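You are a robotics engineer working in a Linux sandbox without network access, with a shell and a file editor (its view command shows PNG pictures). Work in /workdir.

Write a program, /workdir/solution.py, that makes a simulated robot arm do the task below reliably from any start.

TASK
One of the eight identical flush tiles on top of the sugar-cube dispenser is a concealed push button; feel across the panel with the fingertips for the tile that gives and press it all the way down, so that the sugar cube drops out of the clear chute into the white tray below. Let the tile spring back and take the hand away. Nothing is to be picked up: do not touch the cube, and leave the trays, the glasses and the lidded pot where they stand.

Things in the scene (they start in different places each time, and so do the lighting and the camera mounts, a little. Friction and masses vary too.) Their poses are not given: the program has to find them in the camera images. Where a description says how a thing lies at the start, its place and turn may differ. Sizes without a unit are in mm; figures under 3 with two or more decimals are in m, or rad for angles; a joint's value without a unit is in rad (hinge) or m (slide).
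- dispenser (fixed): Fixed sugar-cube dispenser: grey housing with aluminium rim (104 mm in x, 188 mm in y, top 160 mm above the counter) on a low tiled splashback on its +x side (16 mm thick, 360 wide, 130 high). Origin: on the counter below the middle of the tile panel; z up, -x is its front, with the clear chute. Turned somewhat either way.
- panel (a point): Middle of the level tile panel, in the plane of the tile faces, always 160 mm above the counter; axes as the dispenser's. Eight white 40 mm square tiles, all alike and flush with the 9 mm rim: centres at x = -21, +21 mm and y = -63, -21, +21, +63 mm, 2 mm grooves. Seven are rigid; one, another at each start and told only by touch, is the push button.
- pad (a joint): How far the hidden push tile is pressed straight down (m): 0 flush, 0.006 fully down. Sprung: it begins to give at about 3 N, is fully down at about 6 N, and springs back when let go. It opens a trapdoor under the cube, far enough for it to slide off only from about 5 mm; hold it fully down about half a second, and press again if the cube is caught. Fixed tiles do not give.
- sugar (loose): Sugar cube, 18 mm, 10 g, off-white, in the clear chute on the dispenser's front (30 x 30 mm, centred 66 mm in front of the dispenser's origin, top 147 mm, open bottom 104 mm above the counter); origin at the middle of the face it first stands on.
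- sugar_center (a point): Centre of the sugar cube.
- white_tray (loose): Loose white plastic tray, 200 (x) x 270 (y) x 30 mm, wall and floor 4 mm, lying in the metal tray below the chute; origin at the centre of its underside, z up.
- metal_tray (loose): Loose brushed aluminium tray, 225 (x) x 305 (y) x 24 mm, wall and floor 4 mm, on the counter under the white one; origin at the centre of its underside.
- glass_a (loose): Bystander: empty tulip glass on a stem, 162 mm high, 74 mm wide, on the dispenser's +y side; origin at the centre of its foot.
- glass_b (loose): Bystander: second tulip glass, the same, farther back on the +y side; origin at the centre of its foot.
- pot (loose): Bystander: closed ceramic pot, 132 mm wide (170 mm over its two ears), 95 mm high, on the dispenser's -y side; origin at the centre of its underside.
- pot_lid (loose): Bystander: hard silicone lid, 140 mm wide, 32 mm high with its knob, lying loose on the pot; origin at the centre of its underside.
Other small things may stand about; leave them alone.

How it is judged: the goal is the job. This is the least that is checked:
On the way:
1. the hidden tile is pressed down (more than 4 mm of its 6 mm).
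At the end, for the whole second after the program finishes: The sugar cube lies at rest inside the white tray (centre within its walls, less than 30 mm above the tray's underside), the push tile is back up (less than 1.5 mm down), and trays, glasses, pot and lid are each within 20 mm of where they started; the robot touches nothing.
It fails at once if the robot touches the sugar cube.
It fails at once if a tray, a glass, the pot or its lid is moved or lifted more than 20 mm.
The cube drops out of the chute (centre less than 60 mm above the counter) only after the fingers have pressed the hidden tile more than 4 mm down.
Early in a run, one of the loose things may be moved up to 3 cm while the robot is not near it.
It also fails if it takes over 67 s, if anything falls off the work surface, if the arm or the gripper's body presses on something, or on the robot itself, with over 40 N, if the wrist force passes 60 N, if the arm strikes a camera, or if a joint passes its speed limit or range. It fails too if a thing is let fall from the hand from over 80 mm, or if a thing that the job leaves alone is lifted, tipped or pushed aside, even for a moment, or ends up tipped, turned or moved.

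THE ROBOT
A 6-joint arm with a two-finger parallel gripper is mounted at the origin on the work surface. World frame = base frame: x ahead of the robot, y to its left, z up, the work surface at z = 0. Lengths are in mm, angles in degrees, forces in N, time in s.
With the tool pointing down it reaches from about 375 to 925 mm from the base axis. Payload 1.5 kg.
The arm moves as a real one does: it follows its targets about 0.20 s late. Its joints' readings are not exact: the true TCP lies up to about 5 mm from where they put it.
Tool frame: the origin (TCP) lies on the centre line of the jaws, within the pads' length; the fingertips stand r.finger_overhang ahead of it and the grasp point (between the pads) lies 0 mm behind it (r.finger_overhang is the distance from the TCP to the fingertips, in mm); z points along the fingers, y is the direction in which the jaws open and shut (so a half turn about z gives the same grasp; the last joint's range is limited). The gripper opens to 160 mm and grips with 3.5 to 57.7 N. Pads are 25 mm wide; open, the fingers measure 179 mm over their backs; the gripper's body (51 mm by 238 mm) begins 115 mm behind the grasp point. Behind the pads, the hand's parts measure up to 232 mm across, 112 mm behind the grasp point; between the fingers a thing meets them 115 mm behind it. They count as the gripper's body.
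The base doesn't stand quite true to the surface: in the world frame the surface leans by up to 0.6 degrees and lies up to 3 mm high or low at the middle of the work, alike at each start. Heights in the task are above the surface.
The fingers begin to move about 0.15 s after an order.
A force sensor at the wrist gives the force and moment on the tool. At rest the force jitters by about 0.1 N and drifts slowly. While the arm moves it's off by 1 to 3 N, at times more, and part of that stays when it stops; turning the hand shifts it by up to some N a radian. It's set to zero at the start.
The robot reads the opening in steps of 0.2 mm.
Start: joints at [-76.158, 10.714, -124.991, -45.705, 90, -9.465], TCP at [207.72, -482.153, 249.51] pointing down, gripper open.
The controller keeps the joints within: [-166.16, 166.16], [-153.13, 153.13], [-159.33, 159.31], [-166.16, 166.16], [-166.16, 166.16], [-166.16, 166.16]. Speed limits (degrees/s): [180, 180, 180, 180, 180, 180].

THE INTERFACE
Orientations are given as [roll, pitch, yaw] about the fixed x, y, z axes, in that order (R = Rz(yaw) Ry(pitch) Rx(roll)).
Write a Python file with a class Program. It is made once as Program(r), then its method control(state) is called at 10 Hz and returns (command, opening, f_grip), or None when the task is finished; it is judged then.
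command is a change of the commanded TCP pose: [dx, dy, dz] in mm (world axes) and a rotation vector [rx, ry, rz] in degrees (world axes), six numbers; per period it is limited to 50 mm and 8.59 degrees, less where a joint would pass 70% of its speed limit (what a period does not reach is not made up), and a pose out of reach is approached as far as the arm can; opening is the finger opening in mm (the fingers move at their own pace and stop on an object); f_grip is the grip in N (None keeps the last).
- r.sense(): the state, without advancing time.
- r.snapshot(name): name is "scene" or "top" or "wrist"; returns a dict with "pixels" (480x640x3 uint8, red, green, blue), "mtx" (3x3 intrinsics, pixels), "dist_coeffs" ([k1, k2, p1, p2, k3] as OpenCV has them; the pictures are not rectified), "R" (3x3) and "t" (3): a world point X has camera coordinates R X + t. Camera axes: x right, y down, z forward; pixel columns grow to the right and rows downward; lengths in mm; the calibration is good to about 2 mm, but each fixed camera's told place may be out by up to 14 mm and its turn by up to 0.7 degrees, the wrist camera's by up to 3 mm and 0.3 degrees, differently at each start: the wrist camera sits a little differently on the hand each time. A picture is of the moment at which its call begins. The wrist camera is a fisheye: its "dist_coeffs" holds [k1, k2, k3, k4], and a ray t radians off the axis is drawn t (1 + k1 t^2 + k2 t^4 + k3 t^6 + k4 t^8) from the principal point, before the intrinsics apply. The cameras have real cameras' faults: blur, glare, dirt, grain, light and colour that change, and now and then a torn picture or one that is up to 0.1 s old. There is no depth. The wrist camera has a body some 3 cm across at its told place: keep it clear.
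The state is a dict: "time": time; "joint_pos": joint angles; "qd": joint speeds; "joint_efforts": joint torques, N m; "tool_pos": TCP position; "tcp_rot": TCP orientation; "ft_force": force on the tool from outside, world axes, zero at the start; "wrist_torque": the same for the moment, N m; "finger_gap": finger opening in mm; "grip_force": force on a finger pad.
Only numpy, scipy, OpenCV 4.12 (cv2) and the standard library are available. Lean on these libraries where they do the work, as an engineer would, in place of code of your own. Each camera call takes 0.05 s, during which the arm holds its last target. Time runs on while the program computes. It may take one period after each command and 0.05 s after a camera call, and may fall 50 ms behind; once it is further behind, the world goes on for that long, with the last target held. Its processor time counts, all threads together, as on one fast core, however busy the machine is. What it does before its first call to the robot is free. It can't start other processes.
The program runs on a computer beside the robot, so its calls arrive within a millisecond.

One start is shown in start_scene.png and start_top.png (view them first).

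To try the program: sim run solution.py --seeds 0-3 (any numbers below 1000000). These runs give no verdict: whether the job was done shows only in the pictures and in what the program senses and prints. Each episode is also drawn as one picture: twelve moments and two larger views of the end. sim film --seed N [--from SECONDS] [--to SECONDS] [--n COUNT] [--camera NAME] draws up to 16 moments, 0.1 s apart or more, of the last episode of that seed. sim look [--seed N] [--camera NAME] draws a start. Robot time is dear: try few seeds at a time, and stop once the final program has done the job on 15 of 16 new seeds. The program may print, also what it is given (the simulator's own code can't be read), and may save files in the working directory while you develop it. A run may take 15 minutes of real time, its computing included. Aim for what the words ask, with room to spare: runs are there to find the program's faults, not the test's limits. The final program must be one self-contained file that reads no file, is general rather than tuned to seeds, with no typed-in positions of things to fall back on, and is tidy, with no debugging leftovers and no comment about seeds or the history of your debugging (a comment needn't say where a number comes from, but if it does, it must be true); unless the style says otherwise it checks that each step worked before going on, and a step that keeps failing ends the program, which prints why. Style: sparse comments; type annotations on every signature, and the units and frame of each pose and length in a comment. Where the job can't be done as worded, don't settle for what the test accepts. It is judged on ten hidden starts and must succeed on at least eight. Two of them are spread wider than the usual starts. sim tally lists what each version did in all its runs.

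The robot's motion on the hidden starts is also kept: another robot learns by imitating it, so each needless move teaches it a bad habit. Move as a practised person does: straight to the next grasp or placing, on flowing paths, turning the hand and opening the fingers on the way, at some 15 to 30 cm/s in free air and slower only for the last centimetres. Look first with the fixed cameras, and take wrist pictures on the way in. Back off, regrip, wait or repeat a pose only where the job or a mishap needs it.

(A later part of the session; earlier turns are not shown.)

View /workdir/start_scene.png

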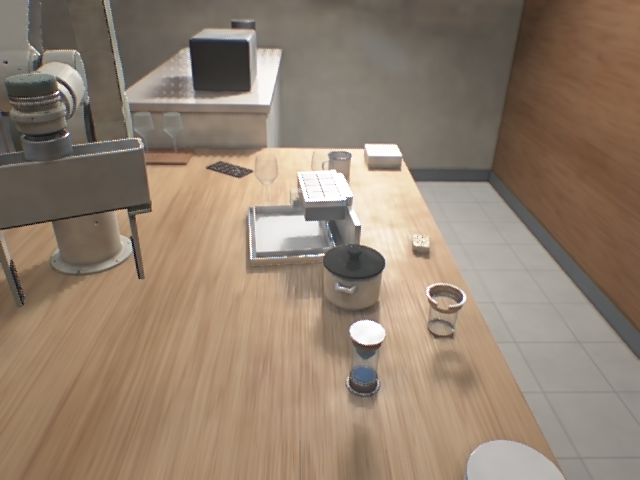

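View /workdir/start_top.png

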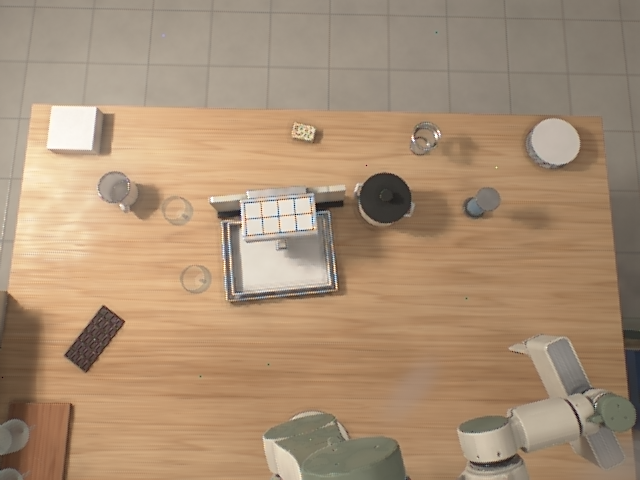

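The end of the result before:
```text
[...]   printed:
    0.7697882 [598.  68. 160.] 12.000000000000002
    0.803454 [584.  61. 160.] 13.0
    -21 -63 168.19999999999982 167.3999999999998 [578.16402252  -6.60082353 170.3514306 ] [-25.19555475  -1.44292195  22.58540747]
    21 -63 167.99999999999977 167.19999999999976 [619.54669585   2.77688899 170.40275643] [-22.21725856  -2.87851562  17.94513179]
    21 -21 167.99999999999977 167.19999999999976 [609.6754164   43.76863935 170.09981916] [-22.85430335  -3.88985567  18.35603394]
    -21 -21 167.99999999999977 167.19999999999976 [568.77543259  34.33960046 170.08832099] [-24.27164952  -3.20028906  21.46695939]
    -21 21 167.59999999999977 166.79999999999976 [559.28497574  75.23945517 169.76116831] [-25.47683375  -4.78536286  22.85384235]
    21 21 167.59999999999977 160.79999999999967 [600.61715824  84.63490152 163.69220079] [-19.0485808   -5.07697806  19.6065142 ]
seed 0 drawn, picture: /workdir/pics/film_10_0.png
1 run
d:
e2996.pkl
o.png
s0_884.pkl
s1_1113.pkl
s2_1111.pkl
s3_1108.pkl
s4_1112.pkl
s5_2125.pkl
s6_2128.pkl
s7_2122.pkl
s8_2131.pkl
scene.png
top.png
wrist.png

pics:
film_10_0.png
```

View /workdir/pics/film_10_0.png

```bash
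cd /workdir; cat > v2.py <<'E'
import pickle,sys,cv2,numpy as np
np.set_printoptions(precision=2,suppress=True,linewidth=200)
log,shots=pickle.load(open(sys.argv[1],'rb'))
for tag,st,p in log:
    if st['time']<11 or '21,21' in tag and tag.endswith('p21,21') or st['time']>28: print(f"{st['time']:.2f} {tag:10s}",p,st['tool_pos']-p,st['ft_force'],st['tcp_rot'],st['finger_gap'])
ims=[x['pixels'][...,::-1].copy() for _,n,st,x in shots]
for im,(tag,n,st,x) in zip(ims,shots): cv2.putText(im,f"{tag} {st['time']:.1f}",(5,20),0,.7,(0,0,255),2)
ims=ims[3:]
while len(ims)%4: ims.append(ims[0]*0)
cv2.imwrite('d/o.png',np.vstack([np.hstack(ims[i:i+4]) for i in range(0,len(ims),4)]))
E
python3 v2.py d/e2996.pkl
```

View /workdir/d/o.png

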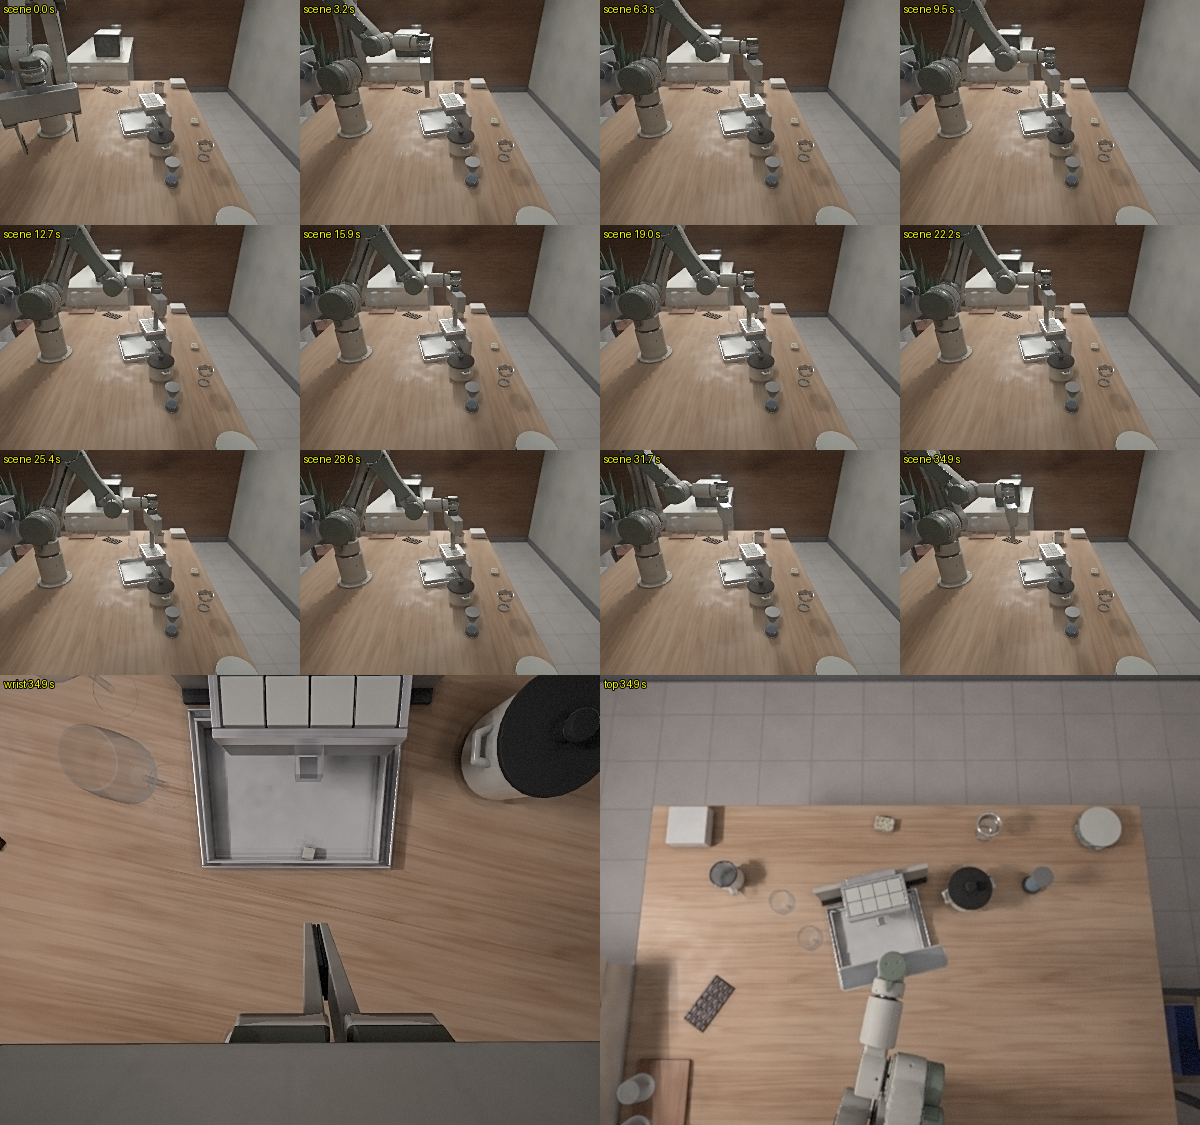

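```text
0.00 in         [ 208.22 -479.14  248.29] [-0.9  -1.5  -0.01] [0. 0. 0.] [-179.95    0.33  -66.69] 160.0
0.53 in         [ 210.85 -474.78  248.31] [-3.52 -5.88  0.03] [-0.01 -0.12 -0.27] [-179.95    0.33  -66.69] 160.0
0.62 in         [ 215.07 -467.76  248.34] [ -7.59 -12.96   0.49] [-0.54 -0.34 -0.36] [-179.97    0.26  -66.61] 155.60000000000002
0.72 in         [ 220.76 -458.29  248.37] [-11.6  -20.87   1.21] [-0.53 -0.75 -0.07] [-179.99    0.09  -66.18] 138.0
0.82 in         [ 227.81 -446.57  248.42] [-15.67 -27.52   0.97] [-0.87 -0.43 -0.1 ] [-179.99    0.09  -65.34] 118.00000000000001
0.93 in         [ 236.09 -432.8   248.47] [-19.39 -33.99   1.  ] [-0.65 -0.43 -0.65] [-180.      0.06  -64.09] 97.8
1.07 in         [ 245.47 -417.2   248.52] [-20.5  -36.26   1.22] [-1.08  0.35 -0.05] [180.     0.02 -61.83] 67.2
1.18 in         [ 255.84 -399.96  248.59] [-24.98 -44.28   1.39] [-0.97 -0.92 -0.1 ] [179.98  -0.02 -60.16] 47.0
1.27 in         [ 267.07 -381.28  248.66] [-28.45 -50.06   1.25] [-1.72 -0.33 -0.03] [179.99  -0.01 -57.97] 26.6
1.38 in         [ 279.04 -361.39  248.73] [-31.11 -54.6    1.23] [-1.68  0.54 -0.84] [179.99  -0.   -55.36] 6.800000000000001
1.48 in         [ 291.62 -340.46  248.81] [-33.25 -58.49   1.37] [-2.14 -0.01 -0.09] [179.99  -0.02 -52.45] 0.8
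1.57 in         [ 304.69 -318.73  248.89] [-35.04 -61.72   1.51] [-2.65  0.17 -0.11] [179.98  -0.04 -49.28] 0.4
1.73 in         [ 318.13 -296.37  248.97] [-32.32 -56.92   1.65] [-3.01  0.48 -0.51] [179.99  -0.06 -44.69] 0.4
1.82 in         [ 331.82 -273.61  249.06] [-35.81 -63.19   1.76] [-3.39 -0.41  0.2 ] [179.98  -0.09 -41.8 ] 0.4
1.93 in         [ 345.63 -250.65  249.14] [-37.7  -66.45   1.69] [-2.8  -0.08 -0.28] [179.99  -0.08 -38.43] 0.4
2.02 in         [ 359.44 -227.68  249.23] [-38.43 -68.05   1.85] [-3.64 -0.16 -0.57] [179.98  -0.12 -34.76] 0.4
2.12 in         [ 373.13 -204.92  249.31] [-38.52 -68.65   2.05] [-5.15 -0.49 -0.1 ] [179.96  -0.17 -30.94] 0.4
2.23 in         [ 386.57 -182.57  249.4 ] [-38.14 -68.43   2.24] [-5.48 -0.94  0.24] [179.95  -0.21 -27.05] 0.4
2.38 in         [ 399.64 -160.83  249.48] [-32.96 -59.25   2.31] [-6.56 -1.57 -0.12] [179.93  -0.22 -21.77] 0.4
2.48 in         [ 412.22 -139.91  249.56] [-35.08 -61.89   2.22] [-6.59 -1.65 -0.29] [179.93  -0.22 -18.67] 0.4
2.58 in         [ 424.19 -120.01  249.63] [-35.4  -61.52   2.02] [-6.66 -1.98  0.05] [179.95  -0.19 -15.25] 0.4
2.67 in         [ 435.42 -101.34  249.7 ] [-34.12 -59.6    2.14] [-6.15 -1.6  -0.44] [179.95  -0.2  -11.71] 0.4
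2.77 in         [445.79 -84.1  249.76] [-32.25 -56.43   2.18] [-6.11 -1.79 -1.22] [179.95  -0.21  -8.21] 0.4
2.88 in         [455.17 -68.49 249.82] [-29.99 -52.39   2.12] [-6.55 -2.74 -0.35] [179.96  -0.19  -4.85] 0.4
3.02 in         [463.45 -54.73 249.87] [-23.63 -41.21   2.07] [-7.36 -3.75  0.71] [179.95  -0.17  -0.62] 0.4
3.12 in         [470.5  -43.   249.92] [-22.92 -39.4    1.94] [-7.54 -3.17 -0.52] [179.96  -0.15   1.69] 0.4
3.23 in         [476.19 -33.53 249.95] [-20.38 -35.23   2.  ] [-7.53 -4.08  0.2 ] [179.97  -0.16   4.02] 0.4
3.33 in         [480.41 -26.51 249.98] [-16.92 -29.33   1.96] [-7.   -4.07 -0.34] [179.97  -0.15   6.22] 0.4
3.42 in         [483.04 -22.15 249.99] [-12.79 -22.46   1.82] [-7.89 -3.66  0.07] [179.99  -0.12   8.12] 0.4
3.52 in         [483.94 -20.65 250.  ] [ -8.08 -15.09   1.56] [-7.2  -3.57 -0.66] [-179.99   -0.08    9.65] 0.4
3.67 in         [483.94 -20.65 250.  ] [-2.82 -6.6   1.2 ] [-8.1  -3.79 -0.24] [-179.99   -0.02   11.11] 0.4
3.77 in         [483.94 -20.65 250.  ] [-1.22 -3.93  1.11] [-7.97 -4.23 -0.1 ] [-179.99    0.01   11.58] 0.4
3.88 in         [483.94 -20.65 250.  ] [-0.33 -2.67  1.18] [-7.88 -4.37 -0.16] [-180.     -0.     11.81] 0.4
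3.98 in         [483.94 -20.65 250.  ] [ 0.02 -2.18  1.23] [-8.02 -4.43 -0.05] [180.   -0.   11.9] 0.4
4.08 in         [486.04 -20.21 249.41] [-1.92 -2.37  1.82] [-8.18 -4.23 -0.05] [179.99   0.    11.94] 0.4
4.22 in         [491.84 -18.97 247.78] [-7.54 -3.4   3.46] [-8.14 -4.52 -0.  ] [179.99   0.    11.98] 0.4
4.33 in         [500.6  -17.11 245.31] [-15.42  -4.93   5.58] [-8.75 -4.46 -0.32] [-180.      0.03   12.  ] 0.4
4.42 in         [511.58 -14.78 242.22] [-23.32  -6.48   7.61] [-8.92 -4.36 -0.17] [-179.98    0.07   12.  ] 0.4
4.58 in         [524.04 -12.13 238.72] [-26.9   -7.49   8.66] [-8.42 -4.53 -0.43] [-179.99    0.06   12.  ] 0.4
4.67 in         [537.25  -9.32 235.  ] [-32.93  -8.63  10.33] [-8.73 -4.72 -0.24] [-179.99    0.06   12.  ] 0.4
4.78 in         [550.45  -6.51 231.28] [-35.84  -9.37  11.41] [-8.72 -4.99  0.17] [-180.      0.03   12.  ] 0.4
4.88 in         [562.92  -3.86 227.78] [-36.4   -9.56  11.5 ] [-8.23 -4.74 -0.17] [-179.99    0.04   12.  ] 0.4
5.03 in         [573.9   -1.53 224.69] [-30.43  -8.33   9.09] [-7.99 -4.65 -0.47] [-179.97    0.11   12.01] 0.4
5.12 in         [582.66   0.33 222.22] [-29.44  -7.84   8.95] [-9.25 -4.49 -0.57] [-179.97    0.09   12.01] 0.4
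5.22 in         [588.46   1.56 220.59] [-24.12  -6.9    8.14] [-7.37 -4.65 -0.1 ] [180.     0.    12.01] 0.4
5.33 in         [590.56   2.01 220.  ] [-15.98  -5.31   6.17] [-7.73 -4.16 -0.69] [179.98  -0.06  12.01] 0.4
5.47 in         [590.56   2.01 220.  ] [-6.06 -3.01  2.67] [-7.85 -4.31 -0.28] [-180.      0.02   12.01] 0.4
5.58 in         [590.56   2.01 220.  ] [-2.72 -2.17  1.83] [-7.83 -4.16 -0.37] [-180.      0.01   12.01] 0.4
5.67 in         [590.56   2.01 220.  ] [-0.92 -1.84  1.6 ] [-7.59 -4.31  0.02] [179.99  -0.01  12.  ] 0.4
5.78 in         [590.56   2.01 220.  ] [-0.2  -1.68  1.58] [-7.94 -4.41  0.18] [179.99  -0.02  11.99] 0.4
5.88 in         [590.56   2.01 220.  ] [ 0.08 -1.63  1.5 ] [-7.99 -4.47 -0.06] [179.99  -0.02  11.99] 0.4
5.97 to-21,-63  [590.01   1.7  218.32] [ 0.81 -1.31  3.15] [-8.07 -4.29 -0.03] [179.99  -0.02  11.99] 0.4
6.43 to-21,-63  [588.55   0.9  213.91] [ 2.38 -0.41  7.29] [-8.08 -4.33 -0.1 ] [180.   0.  12.] 0.4
6.53 to-21,-63  [586.49  -0.24 207.66] [ 4.61  0.72 13.16] [-8.09 -4.51  0.13] [179.99  -0.02  12.02] 0.4
6.63 to-21,-63  [584.13  -1.55 200.5 ] [ 6.73  2.06 18.39] [-8.01 -4.06  0.53] [179.96  -0.13  12.15] 0.4
6.73 to-21,-63  [581.78  -2.86 193.34] [ 7.02  2.84 20.42] [-7.98 -4.54  0.29] [179.99  -0.04  12.29] 0.4
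6.83 to-21,-63  [579.72  -4.   187.09] [ 6.82  2.65 20.28] [-8.02 -4.4   0.16] [-179.99    0.01   12.41] 0.4
6.93 to-21,-63  [578.26  -4.8  182.68] [ 5.97  1.93 17.84] [-7.98 -4.3   0.34] [-179.98    0.04   12.55] 0.4
7.03 to-21,-63  [577.71  -5.11 181.  ] [ 4.26  0.82 12.85] [-7.73 -5.07 -0.22] [-179.97    0.06   12.69] 0.4
7.13 to-21,-63  [577.71  -5.11 181.  ] [ 2.34 -0.27  7.27] [-8.42 -4.29 -0.02] [-179.97    0.08   12.81] 0.4
7.23 to-21,-63  [577.71  -5.11 181.  ] [ 1.11 -0.96  3.65] [-7.99 -4.07 -0.51] [-179.96    0.08   12.9 ] 0.4
7.33 to-21,-63  [577.71  -5.11 181.  ] [ 0.8  -1.31  2.28] [-8.13 -4.5  -0.5 ] [-179.99    0.03   12.96] 0.4
7.43 tap-21,-63 [577.71  -5.11 180.6 ] [ 0.9  -1.44  2.45] [-7.94 -4.57 -0.08] [179.99  -0.04  12.98] 0.4
7.53 tap-21,-63 [577.71  -5.11 180.2 ] [ 0.81 -1.46  2.63] [-7.89 -4.43 -0.18] [179.99  -0.05  13.  ] 0.4
7.63 tap-21,-63 [577.71  -5.11 179.8 ] [ 0.72 -1.47  2.73] [-7.88 -4.49 -0.02] [179.98  -0.05  13.  ] 0.4
7.73 tap-21,-63 [577.71  -5.11 179.4 ] [ 0.58 -1.46  2.6 ] [-7.87 -4.16 -0.03] [179.99  -0.03  13.  ] 0.4
7.83 tap-21,-63 [577.71  -5.11 179.  ] [ 0.49 -1.49  2.5 ] [-8.04 -4.32  0.07] [180.    -0.02  13.  ] 0.4
7.93 tap-21,-63 [577.71  -5.11 178.6 ] [ 0.45 -1.5   2.44] [-7.69 -4.18 -0.17] [-180.     -0.01   13.  ] 0.4
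8.03 tap-21,-63 [577.71  -5.11 178.2 ] [ 0.45 -1.52  2.44] [-8.08 -4.58 -0.12] [-180.     -0.01   13.  ] 0.4
8.13 tap-21,-63 [577.71  -5.11 177.8 ] [ 0.42 -1.48  2.4 ] [-7.76 -4.44 -0.36] [-180.   -0.   13.] 0.4
8.23 tap-21,-63 [577.71  -5.11 177.4 ] [ 0.43 -1.48  2.41] [-7.86 -4.35  0.19] [-180.   -0.   13.] 0.4
8.33 tap-21,-63 [577.71  -5.11 177.  ] [ 0.42 -1.51  2.41] [-7.94 -4.85  0.06] [-180.   -0.   13.] 0.4
8.43 tap-21,-63 [577.71  -5.11 176.6 ] [ 0.42 -1.48  2.39] [-8.22 -4.65  0.14] [-180.   -0.   13.] 0.4
8.53 tap-21,-63 [577.71  -5.11 176.2 ] [ 0.42 -1.51  2.4 ] [-8.05 -4.23  0.09] [-180.   -0.   13.] 0.4
8.63 tap-21,-63 [577.71  -5.11 175.8 ] [ 0.42 -1.49  2.41] [-8.   -4.59 -0.31] [-180.   -0.   13.] 0.4
8.73 tap-21,-63 [577.71  -5.11 175.4 ] [ 0.4  -1.47  2.39] [-7.78 -4.42  0.11] [-179.99   -0.     13.  ] 0.4
8.83 tap-21,-63 [577.71  -5.11 175.  ] [ 0.42 -1.5   2.4 ] [-8.14 -4.45 -0.04] [-180.   -0.   13.] 0.4
8.93 tap-21,-63 [577.71  -5.11 174.6 ] [ 0.4  -1.48  2.39] [-8.42 -4.42 -0.11] [-180.   -0.   13.] 0.4
9.03 tap-21,-63 [577.71  -5.11 174.2 ] [ 0.41 -1.5   2.41] [-8.08 -4.62  0.25] [-180.   -0.   13.] 0.4
9.13 tap-21,-63 [577.71  -5.11 173.8 ] [ 0.41 -1.49  2.38] [-8.22 -4.49  0.04] [-180.   -0.   13.] 0.4
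9.23 tap-21,-63 [577.71  -5.11 173.4 ] [ 0.42 -1.49  2.4 ] [-8.31 -4.5  -0.01] [-180.   -0.   13.] 0.4
9.33 tap-21,-63 [577.71  -5.11 173.  ] [ 0.41 -1.5   2.39] [-8.07 -4.37  0.03] [-180.   -0.   13.] 0.4
9.43 tap-21,-63 [577.71  -5.11 172.6 ] [ 0.42 -1.48  2.39] [-8.   -4.61  0.05] [-180.   -0.   13.] 0.4
9.53 tap-21,-63 [577.71  -5.11 172.2 ] [ 0.43 -1.51  2.39] [-7.83 -4.63 -0.29] [-180.   -0.   13.] 0.4
9.63 tap-21,-63 [577.71  -5.11 171.8 ] [ 0.41 -1.51  2.38] [-7.94 -4.45 -0.11] [-180.    0.   13.] 0.4
9.73 tap-21,-63 [577.71  -5.11 171.4 ] [ 0.42 -1.48  2.41] [-8.16 -4.54 -0.16] [-180.   -0.   13.] 0.4
9.83 tap-21,-63 [577.71  -5.11 171.  ] [ 0.42 -1.53  2.4 ] [-8.11 -4.76  0.17] [180.  -0.  13.] 0.4
9.93 tap-21,-63 [577.71  -5.11 170.6 ] [ 0.38 -1.52  2.37] [-8.33 -4.52 -0.02] [-180.    0.   13.] 0.4
10.03 tap-21,-63 [577.71  -5.11 170.2 ] [ 0.4  -1.52  2.38] [-8.06 -4.49 -0.15] [180.   0.  13.] 0.4
10.13 tap-21,-63 [577.71  -5.11 169.8 ] [ 0.4  -1.5   2.39] [-7.88 -4.61 -0.07] [180.   0.  13.] 0.4
10.23 tap-21,-63 [577.71  -5.11 169.4 ] [ 0.41 -1.52  2.39] [-8.15 -4.52  0.06] [-180.    0.   13.] 0.4
10.33 tap-21,-63 [577.71  -5.11 169.  ] [ 0.42 -1.5   2.41] [-7.91 -4.49 -0.13] [180.  -0.  13.] 0.4
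10.43 tap-21,-63 [577.71  -5.11 168.6 ] [ 0.4  -1.5   2.38] [-7.93 -4.66 -0.07] [180.   0.  13.] 0.4
10.53 tap-21,-63 [577.71  -5.11 168.2 ] [ 0.42 -1.52  2.4 ] [-7.94 -4.37 -0.05] [180.  -0.  13.] 0.4
10.63 tap-21,-63 [577.71  -5.11 167.8 ] [ 0.45 -1.53  2.65] [-12.39  -3.83   6.41] [179.98  -0.02  12.99] 0.4
10.73 tap-21,-63 [577.71  -5.11 167.4 ] [ 0.46 -1.51  3.03] [-16.41  -3.18  10.85] [179.96  -0.05  12.99] 0.4
10.83 tap-21,-63 [577.71  -5.11 167.4 ] [ 0.48 -1.51  3.02] [-19.78  -2.69  15.5 ] [179.94  -0.07  12.99] 0.4
10.93 tap-21,-63 [577.71  -5.11 167.4 ] [ 0.48 -1.52  3.01] [-22.68  -2.28  19.31] [179.92  -0.1   12.99] 0.4
25.68 tap21,21   [599.74  86.19 170.8 ] [-0.37 -1.6   1.5 ] [-8.26 -4.27 -0.17] [-179.99    0.02   13.  ] 0.4
25.78 tap21,21   [599.74  86.19 170.4 ] [-0.01 -1.56  2.02] [-7.95 -4.18  0.25] [-180.      0.01   13.  ] 0.4
25.88 tap21,21   [599.74  86.19 170.  ] [ 0.18 -1.55  2.31] [-8.1  -4.36  0.13] [-179.99    0.01   13.  ] 0.4
25.98 tap21,21   [599.74  86.19 169.6 ] [ 0.02 -1.53  2.17] [-8.18 -4.32  0.4 ] [-179.98    0.06   12.99] 0.4
26.08 tap21,21   [599.74  86.19 169.2 ] [ 0.02 -1.52  2.1 ] [-8.31 -4.35  0.19] [-179.98    0.08   13.  ] 0.4
26.18 tap21,21   [599.74  86.19 168.8 ] [ 0.35 -1.51  2.35] [-8.03 -4.42  0.12] [-179.99    0.03   13.  ] 0.4
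26.28 tap21,21   [599.74  86.19 168.4 ] [ 0.57 -1.5   2.52] [-8.26 -4.33 -0.08] [-180.   -0.   13.] 0.4
26.38 tap21,21   [599.74  86.19 168.  ] [ 0.78 -1.51  2.65] [-8.52 -4.73 -0.21] [179.99  -0.03  13.  ] 0.4
26.48 tap21,21   [599.74  86.19 167.6 ] [ 0.92 -1.52  2.78] [-8.14 -4.58  0.15] [179.99  -0.05  13.  ] 0.4
26.58 tap21,21   [599.74  86.19 167.2 ] [ 0.81 -1.52  2.71] [-9.4  -4.42  2.14] [179.99  -0.05  12.99] 0.4
26.68 tap21,21   [599.74  86.19 166.8 ] [ 0.8  -1.51  2.85] [-9.34 -4.38  1.96] [179.98  -0.06  13.  ] 0.4
26.78 tap21,21   [599.74  86.19 166.4 ] [ 0.8  -1.51  2.84] [-8.92 -4.9   2.33] [179.98  -0.06  13.  ] 0.4
26.88 tap21,21   [599.74  86.19 166.  ] [ 0.78 -1.52  2.8 ] [-9.25 -4.61  2.69] [179.98  -0.06  13.  ] 0.4
26.98 tap21,21   [599.74  86.19 165.6 ] [ 0.78 -1.52  2.79] [-9.14 -4.72  2.84] [179.98  -0.06  13.  ] 0.4
27.08 tap21,21   [599.74  86.19 165.2 ] [ 0.79 -1.52  2.77] [-8.83 -4.65  3.12] [179.98  -0.06  13.  ] 0.4
27.18 tap21,21   [599.74  86.19 164.8 ] [ 0.8  -1.53  2.77] [-8.61 -4.5   3.46] [179.98  -0.06  13.  ] 0.4
27.28 tap21,21   [599.74  86.19 164.4 ] [ 0.79 -1.52  2.78] [-8.55 -4.32  3.55] [179.98  -0.06  13.  ] 0.4
27.38 tap21,21   [599.74  86.19 164.  ] [ 0.78 -1.53  2.74] [-8.5  -4.32  3.84] [179.98  -0.06  13.  ] 0.4
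27.48 tap21,21   [599.74  86.19 163.6 ] [ 0.78 -1.53  2.76] [-8.4  -4.28  4.33] [179.98  -0.06  13.  ] 0.4
27.58 tap21,21   [599.74  86.19 163.2 ] [ 0.78 -1.54  2.73] [-7.99 -4.34  4.37] [179.98  -0.06  13.  ] 0.4
27.68 tap21,21   [599.74  86.19 162.8 ] [ 0.76 -1.54  2.74] [-8.2  -4.33  4.43] [179.98  -0.06  13.  ] 0.4
27.78 tap21,21   [599.74  86.19 162.4 ] [ 0.75 -1.55  2.73] [-8.15 -4.14  4.98] [179.98  -0.06  13.  ] 0.4
27.88 tap21,21   [599.74  86.19 162.  ] [ 0.77 -1.54  2.75] [-8.22 -4.3   4.98] [179.98  -0.06  13.  ] 0.4
27.98 tap21,21   [599.74  86.19 161.6 ] [ 0.77 -1.55  2.77] [-8.61 -4.52  5.39] [179.98  -0.06  13.  ] 0.4
28.08 tap21,21   [599.74  86.19 161.2 ] [ 0.78 -1.54  2.78] [-8.14 -4.4   5.62] [179.98  -0.06  13.  ] 0.4
28.18 tap21,21   [599.74  86.19 160.8 ] [ 0.8  -1.55  2.99] [-11.2   -4.48   9.19] [179.97  -0.08  13.  ] 0.4
28.28 tap21,21   [599.74  86.19 160.8 ] [ 0.83 -1.55  2.94] [-14.93  -4.4   13.82] [179.95  -0.1   13.  ] 0.4
28.38 tap21,21   [599.74  86.19 160.8 ] [ 0.85 -1.54  2.91] [-17.28  -4.71  17.1 ] [179.94  -0.13  13.  ] 0.4
28.48 tap21,21   [599.74  86.19 160.8 ] [ 0.85 -1.55  2.88] [-18.63  -4.72  18.97] [179.93  -0.14  13.  ] 0.4
28.58 tap21,21   [599.74  86.19 160.8 ] [ 0.86 -1.56  2.88] [-18.91  -4.64  19.16] [179.92  -0.15  13.01] 0.4
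28.68 tap21,21   [599.74  86.19 160.8 ] [ 0.87 -1.58  2.89] [-19.31  -4.88  19.35] [179.91  -0.15  13.01] 0.4
28.78 tap21,21   [599.74  86.19 160.8 ] [ 0.86 -1.55  2.89] [-19.2   -4.88  19.54] [179.91  -0.15  13.01] 0.4
28.88 up         [599.74  86.19 162.74] [ 0.88 -1.55  0.95] [-19.05  -5.08  19.61] [179.91  -0.15  13.01] 0.4
29.03 up         [599.74  86.19 167.  ] [ 0.87 -1.55 -3.31] [-19.2   -5.06  19.56] [179.91  -0.15  13.01] 0.4
29.13 up         [599.74  86.19 171.26] [ 0.81 -1.54 -7.51] [-13.79  -4.86  13.4 ] [179.93  -0.13  13.01] 0.4
29.23 up         [599.74  86.19 173.2 ] [ 0.69 -1.53 -8.27] [-5.06 -4.75  3.66] [179.98  -0.07  13.01] 0.4
29.33 out        [599.74  86.19 175.99] [ 0.4  -1.51 -7.98] [-5.42 -4.52  3.14] [-180.     -0.     13.01] 0.4
29.43 out        [599.74  86.19 182.63] [ -0.98  -1.3  -12.35] [-8.04 -4.31  0.51] [-179.93    0.21   13.01] 0.4
29.53 out        [599.74  86.19 190.57] [ -2.09  -1.35 -18.39] [-8.61 -3.7  -1.14] [-179.89    0.38   13.01] 0.4
29.63 out        [599.74  86.19 197.21] [ -1.14  -1.34 -19.78] [-8.23 -4.34 -1.14] [-179.92    0.25   13.01] 0.4
29.73 out        [599.74  86.19 200.  ] [ -0.3   -1.34 -15.35] [-8.23 -4.18 -0.17] [-179.95    0.12   13.01] 0.4
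29.83 out        [597.68  85.43 200.64] [ 2.49 -0.59 -8.37] [-8.01 -4.17 -0.01] [-179.99   -0.02   13.01] 0.4
29.93 out        [591.87  83.32 202.43] [ 8.69  1.57 -4.53] [-7.81 -4.17  0.41] [179.99  -0.12  13.01] 0.4
30.03 out        [582.9   80.06 205.2 ] [16.58  4.8  -4.75] [-7.81 -4.53 -0.29] [180.    -0.08  13.03] 0.4
30.13 out        [571.34  75.85 208.77] [25.1   8.09 -6.4 ] [-7.72 -4.05  0.33] [-180.     -0.09   13.07] 0.4
30.28 out        [557.77  70.91 212.96] [28.75  9.54 -8.33] [-7.39 -3.87 -0.06] [-179.96    0.11   13.04] 0.4
30.38 out        [542.75  65.44 217.6 ] [ 36.57  11.91 -10.29] [-7.05 -3.86 -0.7 ] [-179.97    0.07   13.02] 0.4
30.48 out        [526.87  59.66 222.5 ] [ 41.74  13.59 -11.59] [-7.73 -4.11 -0.07] [-179.98    0.04   13.01] 0.4
30.58 out        [510.71  53.78 227.5 ] [ 44.87  14.62 -12.22] [-7.49 -4.83 -0.38] [-179.99    0.03   13.01] 0.4
30.73 out        [494.83  48.   232.4 ] [ 40.97  13.28 -10.27] [-8.42 -3.64  0.37] [179.99  -0.05  13.  ] 0.4
30.83 out        [479.82  42.54 237.04] [ 44.    13.97 -10.84] [-7.   -3.89 -0.28] [179.96  -0.12  13.  ] 0.4
30.93 out        [466.24  37.59 241.23] [ 43.34  13.64 -10.34] [-8.04 -4.48  0.13] [179.94  -0.16  13.  ] 0.4
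31.03 out        [454.68  33.39 244.8 ] [39.91 12.41 -9.1 ] [-8.44 -4.63 -0.49] [179.93  -0.17  12.99] 0.4
31.18 out        [445.71  30.12 247.57] [29.63  8.88 -5.38] [-8.27 -3.98  0.19] [179.91  -0.27  12.98] 0.4
31.28 out        [439.91  28.01 249.36] [25.3   7.18 -4.22] [-7.99 -3.46 -0.46] [179.91  -0.25  12.99] 0.4
31.38 out        [437.84  27.26 250.  ] [17.53  4.44 -1.97] [-8.41 -4.25 -0.23] [179.9   -0.25  12.99] 0.4
31.48 out        [437.84  27.26 250.  ] [9.67 1.62 0.14] [-8.81 -4.64  0.58] [179.9   -0.21  12.98] 0.4
31.58 out        [437.84  27.26 250.  ] [ 4.68 -0.18  1.17] [-8.65 -4.59 -0.11] [179.93  -0.15  12.98] 0.4
31.68 out        [437.84  27.26 250.  ] [ 2.29 -1.03  1.37] [-8.16 -4.33  0.06] [179.96  -0.09  12.98] 0.4
31.78 out        [437.84  27.26 250.  ] [ 1.27 -1.33  1.17] [-7.96 -4.26 -0.18] [179.98  -0.02  13.  ] 0.4
31.88 out        [435.93  26.82 250.  ] [ 2.69 -0.98  1.  ] [-7.9  -4.31 -0.18] [180.     0.02  13.01] 0.4
32.13 out        [430.75  25.62 250.  ] [7.51 0.11 1.1 ] [-7.81 -4.26  0.05] [180.     0.02  13.01] 0.4
32.23 out        [423.11  23.86 250.  ] [14.25  1.65  1.15] [-7.64 -4.1  -0.17] [-180.      0.01   13.01] 0.4
32.33 out        [413.84  21.71 250.  ] [20.52  3.08  1.13] [-7.7  -4.33 -0.28] [-180.      0.01   13.01] 0.4
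32.43 out        [403.74  19.38 250.  ] [25.14  4.19  1.18] [-7.84 -4.72 -0.19] [-180.      0.01   13.01] 0.4
32.53 out        [393.65  17.05 250.  ] [27.7   4.77  1.32] [-7.61 -4.25 -0.17] [180.     0.    13.01] 0.4
32.63 out        [384.37  14.91 250.  ] [28.09  4.82  1.5 ] [-7.5  -4.78  0.08] [179.99  -0.01  13.  ] 0.4
32.73 out        [376.73  13.15 250.  ] [26.17  4.33  1.64] [-7.82 -4.28  0.02] [179.98  -0.03  12.99] 0.4
32.83 out        [371.55  11.95 250.  ] [21.88  3.34  1.7 ] [-8.27 -4.54 -0.01] [179.98  -0.04  12.99] 0.4
32.93 out        [369.64  11.51 250.  ] [15.23  1.8   1.71] [-8.3  -4.99 -0.03] [179.97  -0.04  12.98] 0.4
33.03 out        [369.64  11.51 250.  ] [8.43 0.24 1.71] [-8.58 -4.56 -0.13] [179.97  -0.05  12.98] 0.4
33.13 out        [369.64  11.51 250.  ] [ 4.05 -0.75  1.63] [-7.94 -4.23 -0.46] [179.97  -0.05  12.98] 0.4
33.23 out        [369.64  11.51 250.  ] [ 2.04 -1.25  1.53] [-7.88 -4.5   0.21] [179.98  -0.04  12.99] 0.4
33.33 out        [369.64  11.51 250.  ] [ 1.22 -1.43  1.35] [-8.01 -4.3  -0.15] [179.99  -0.01  13.  ] 0.4
```

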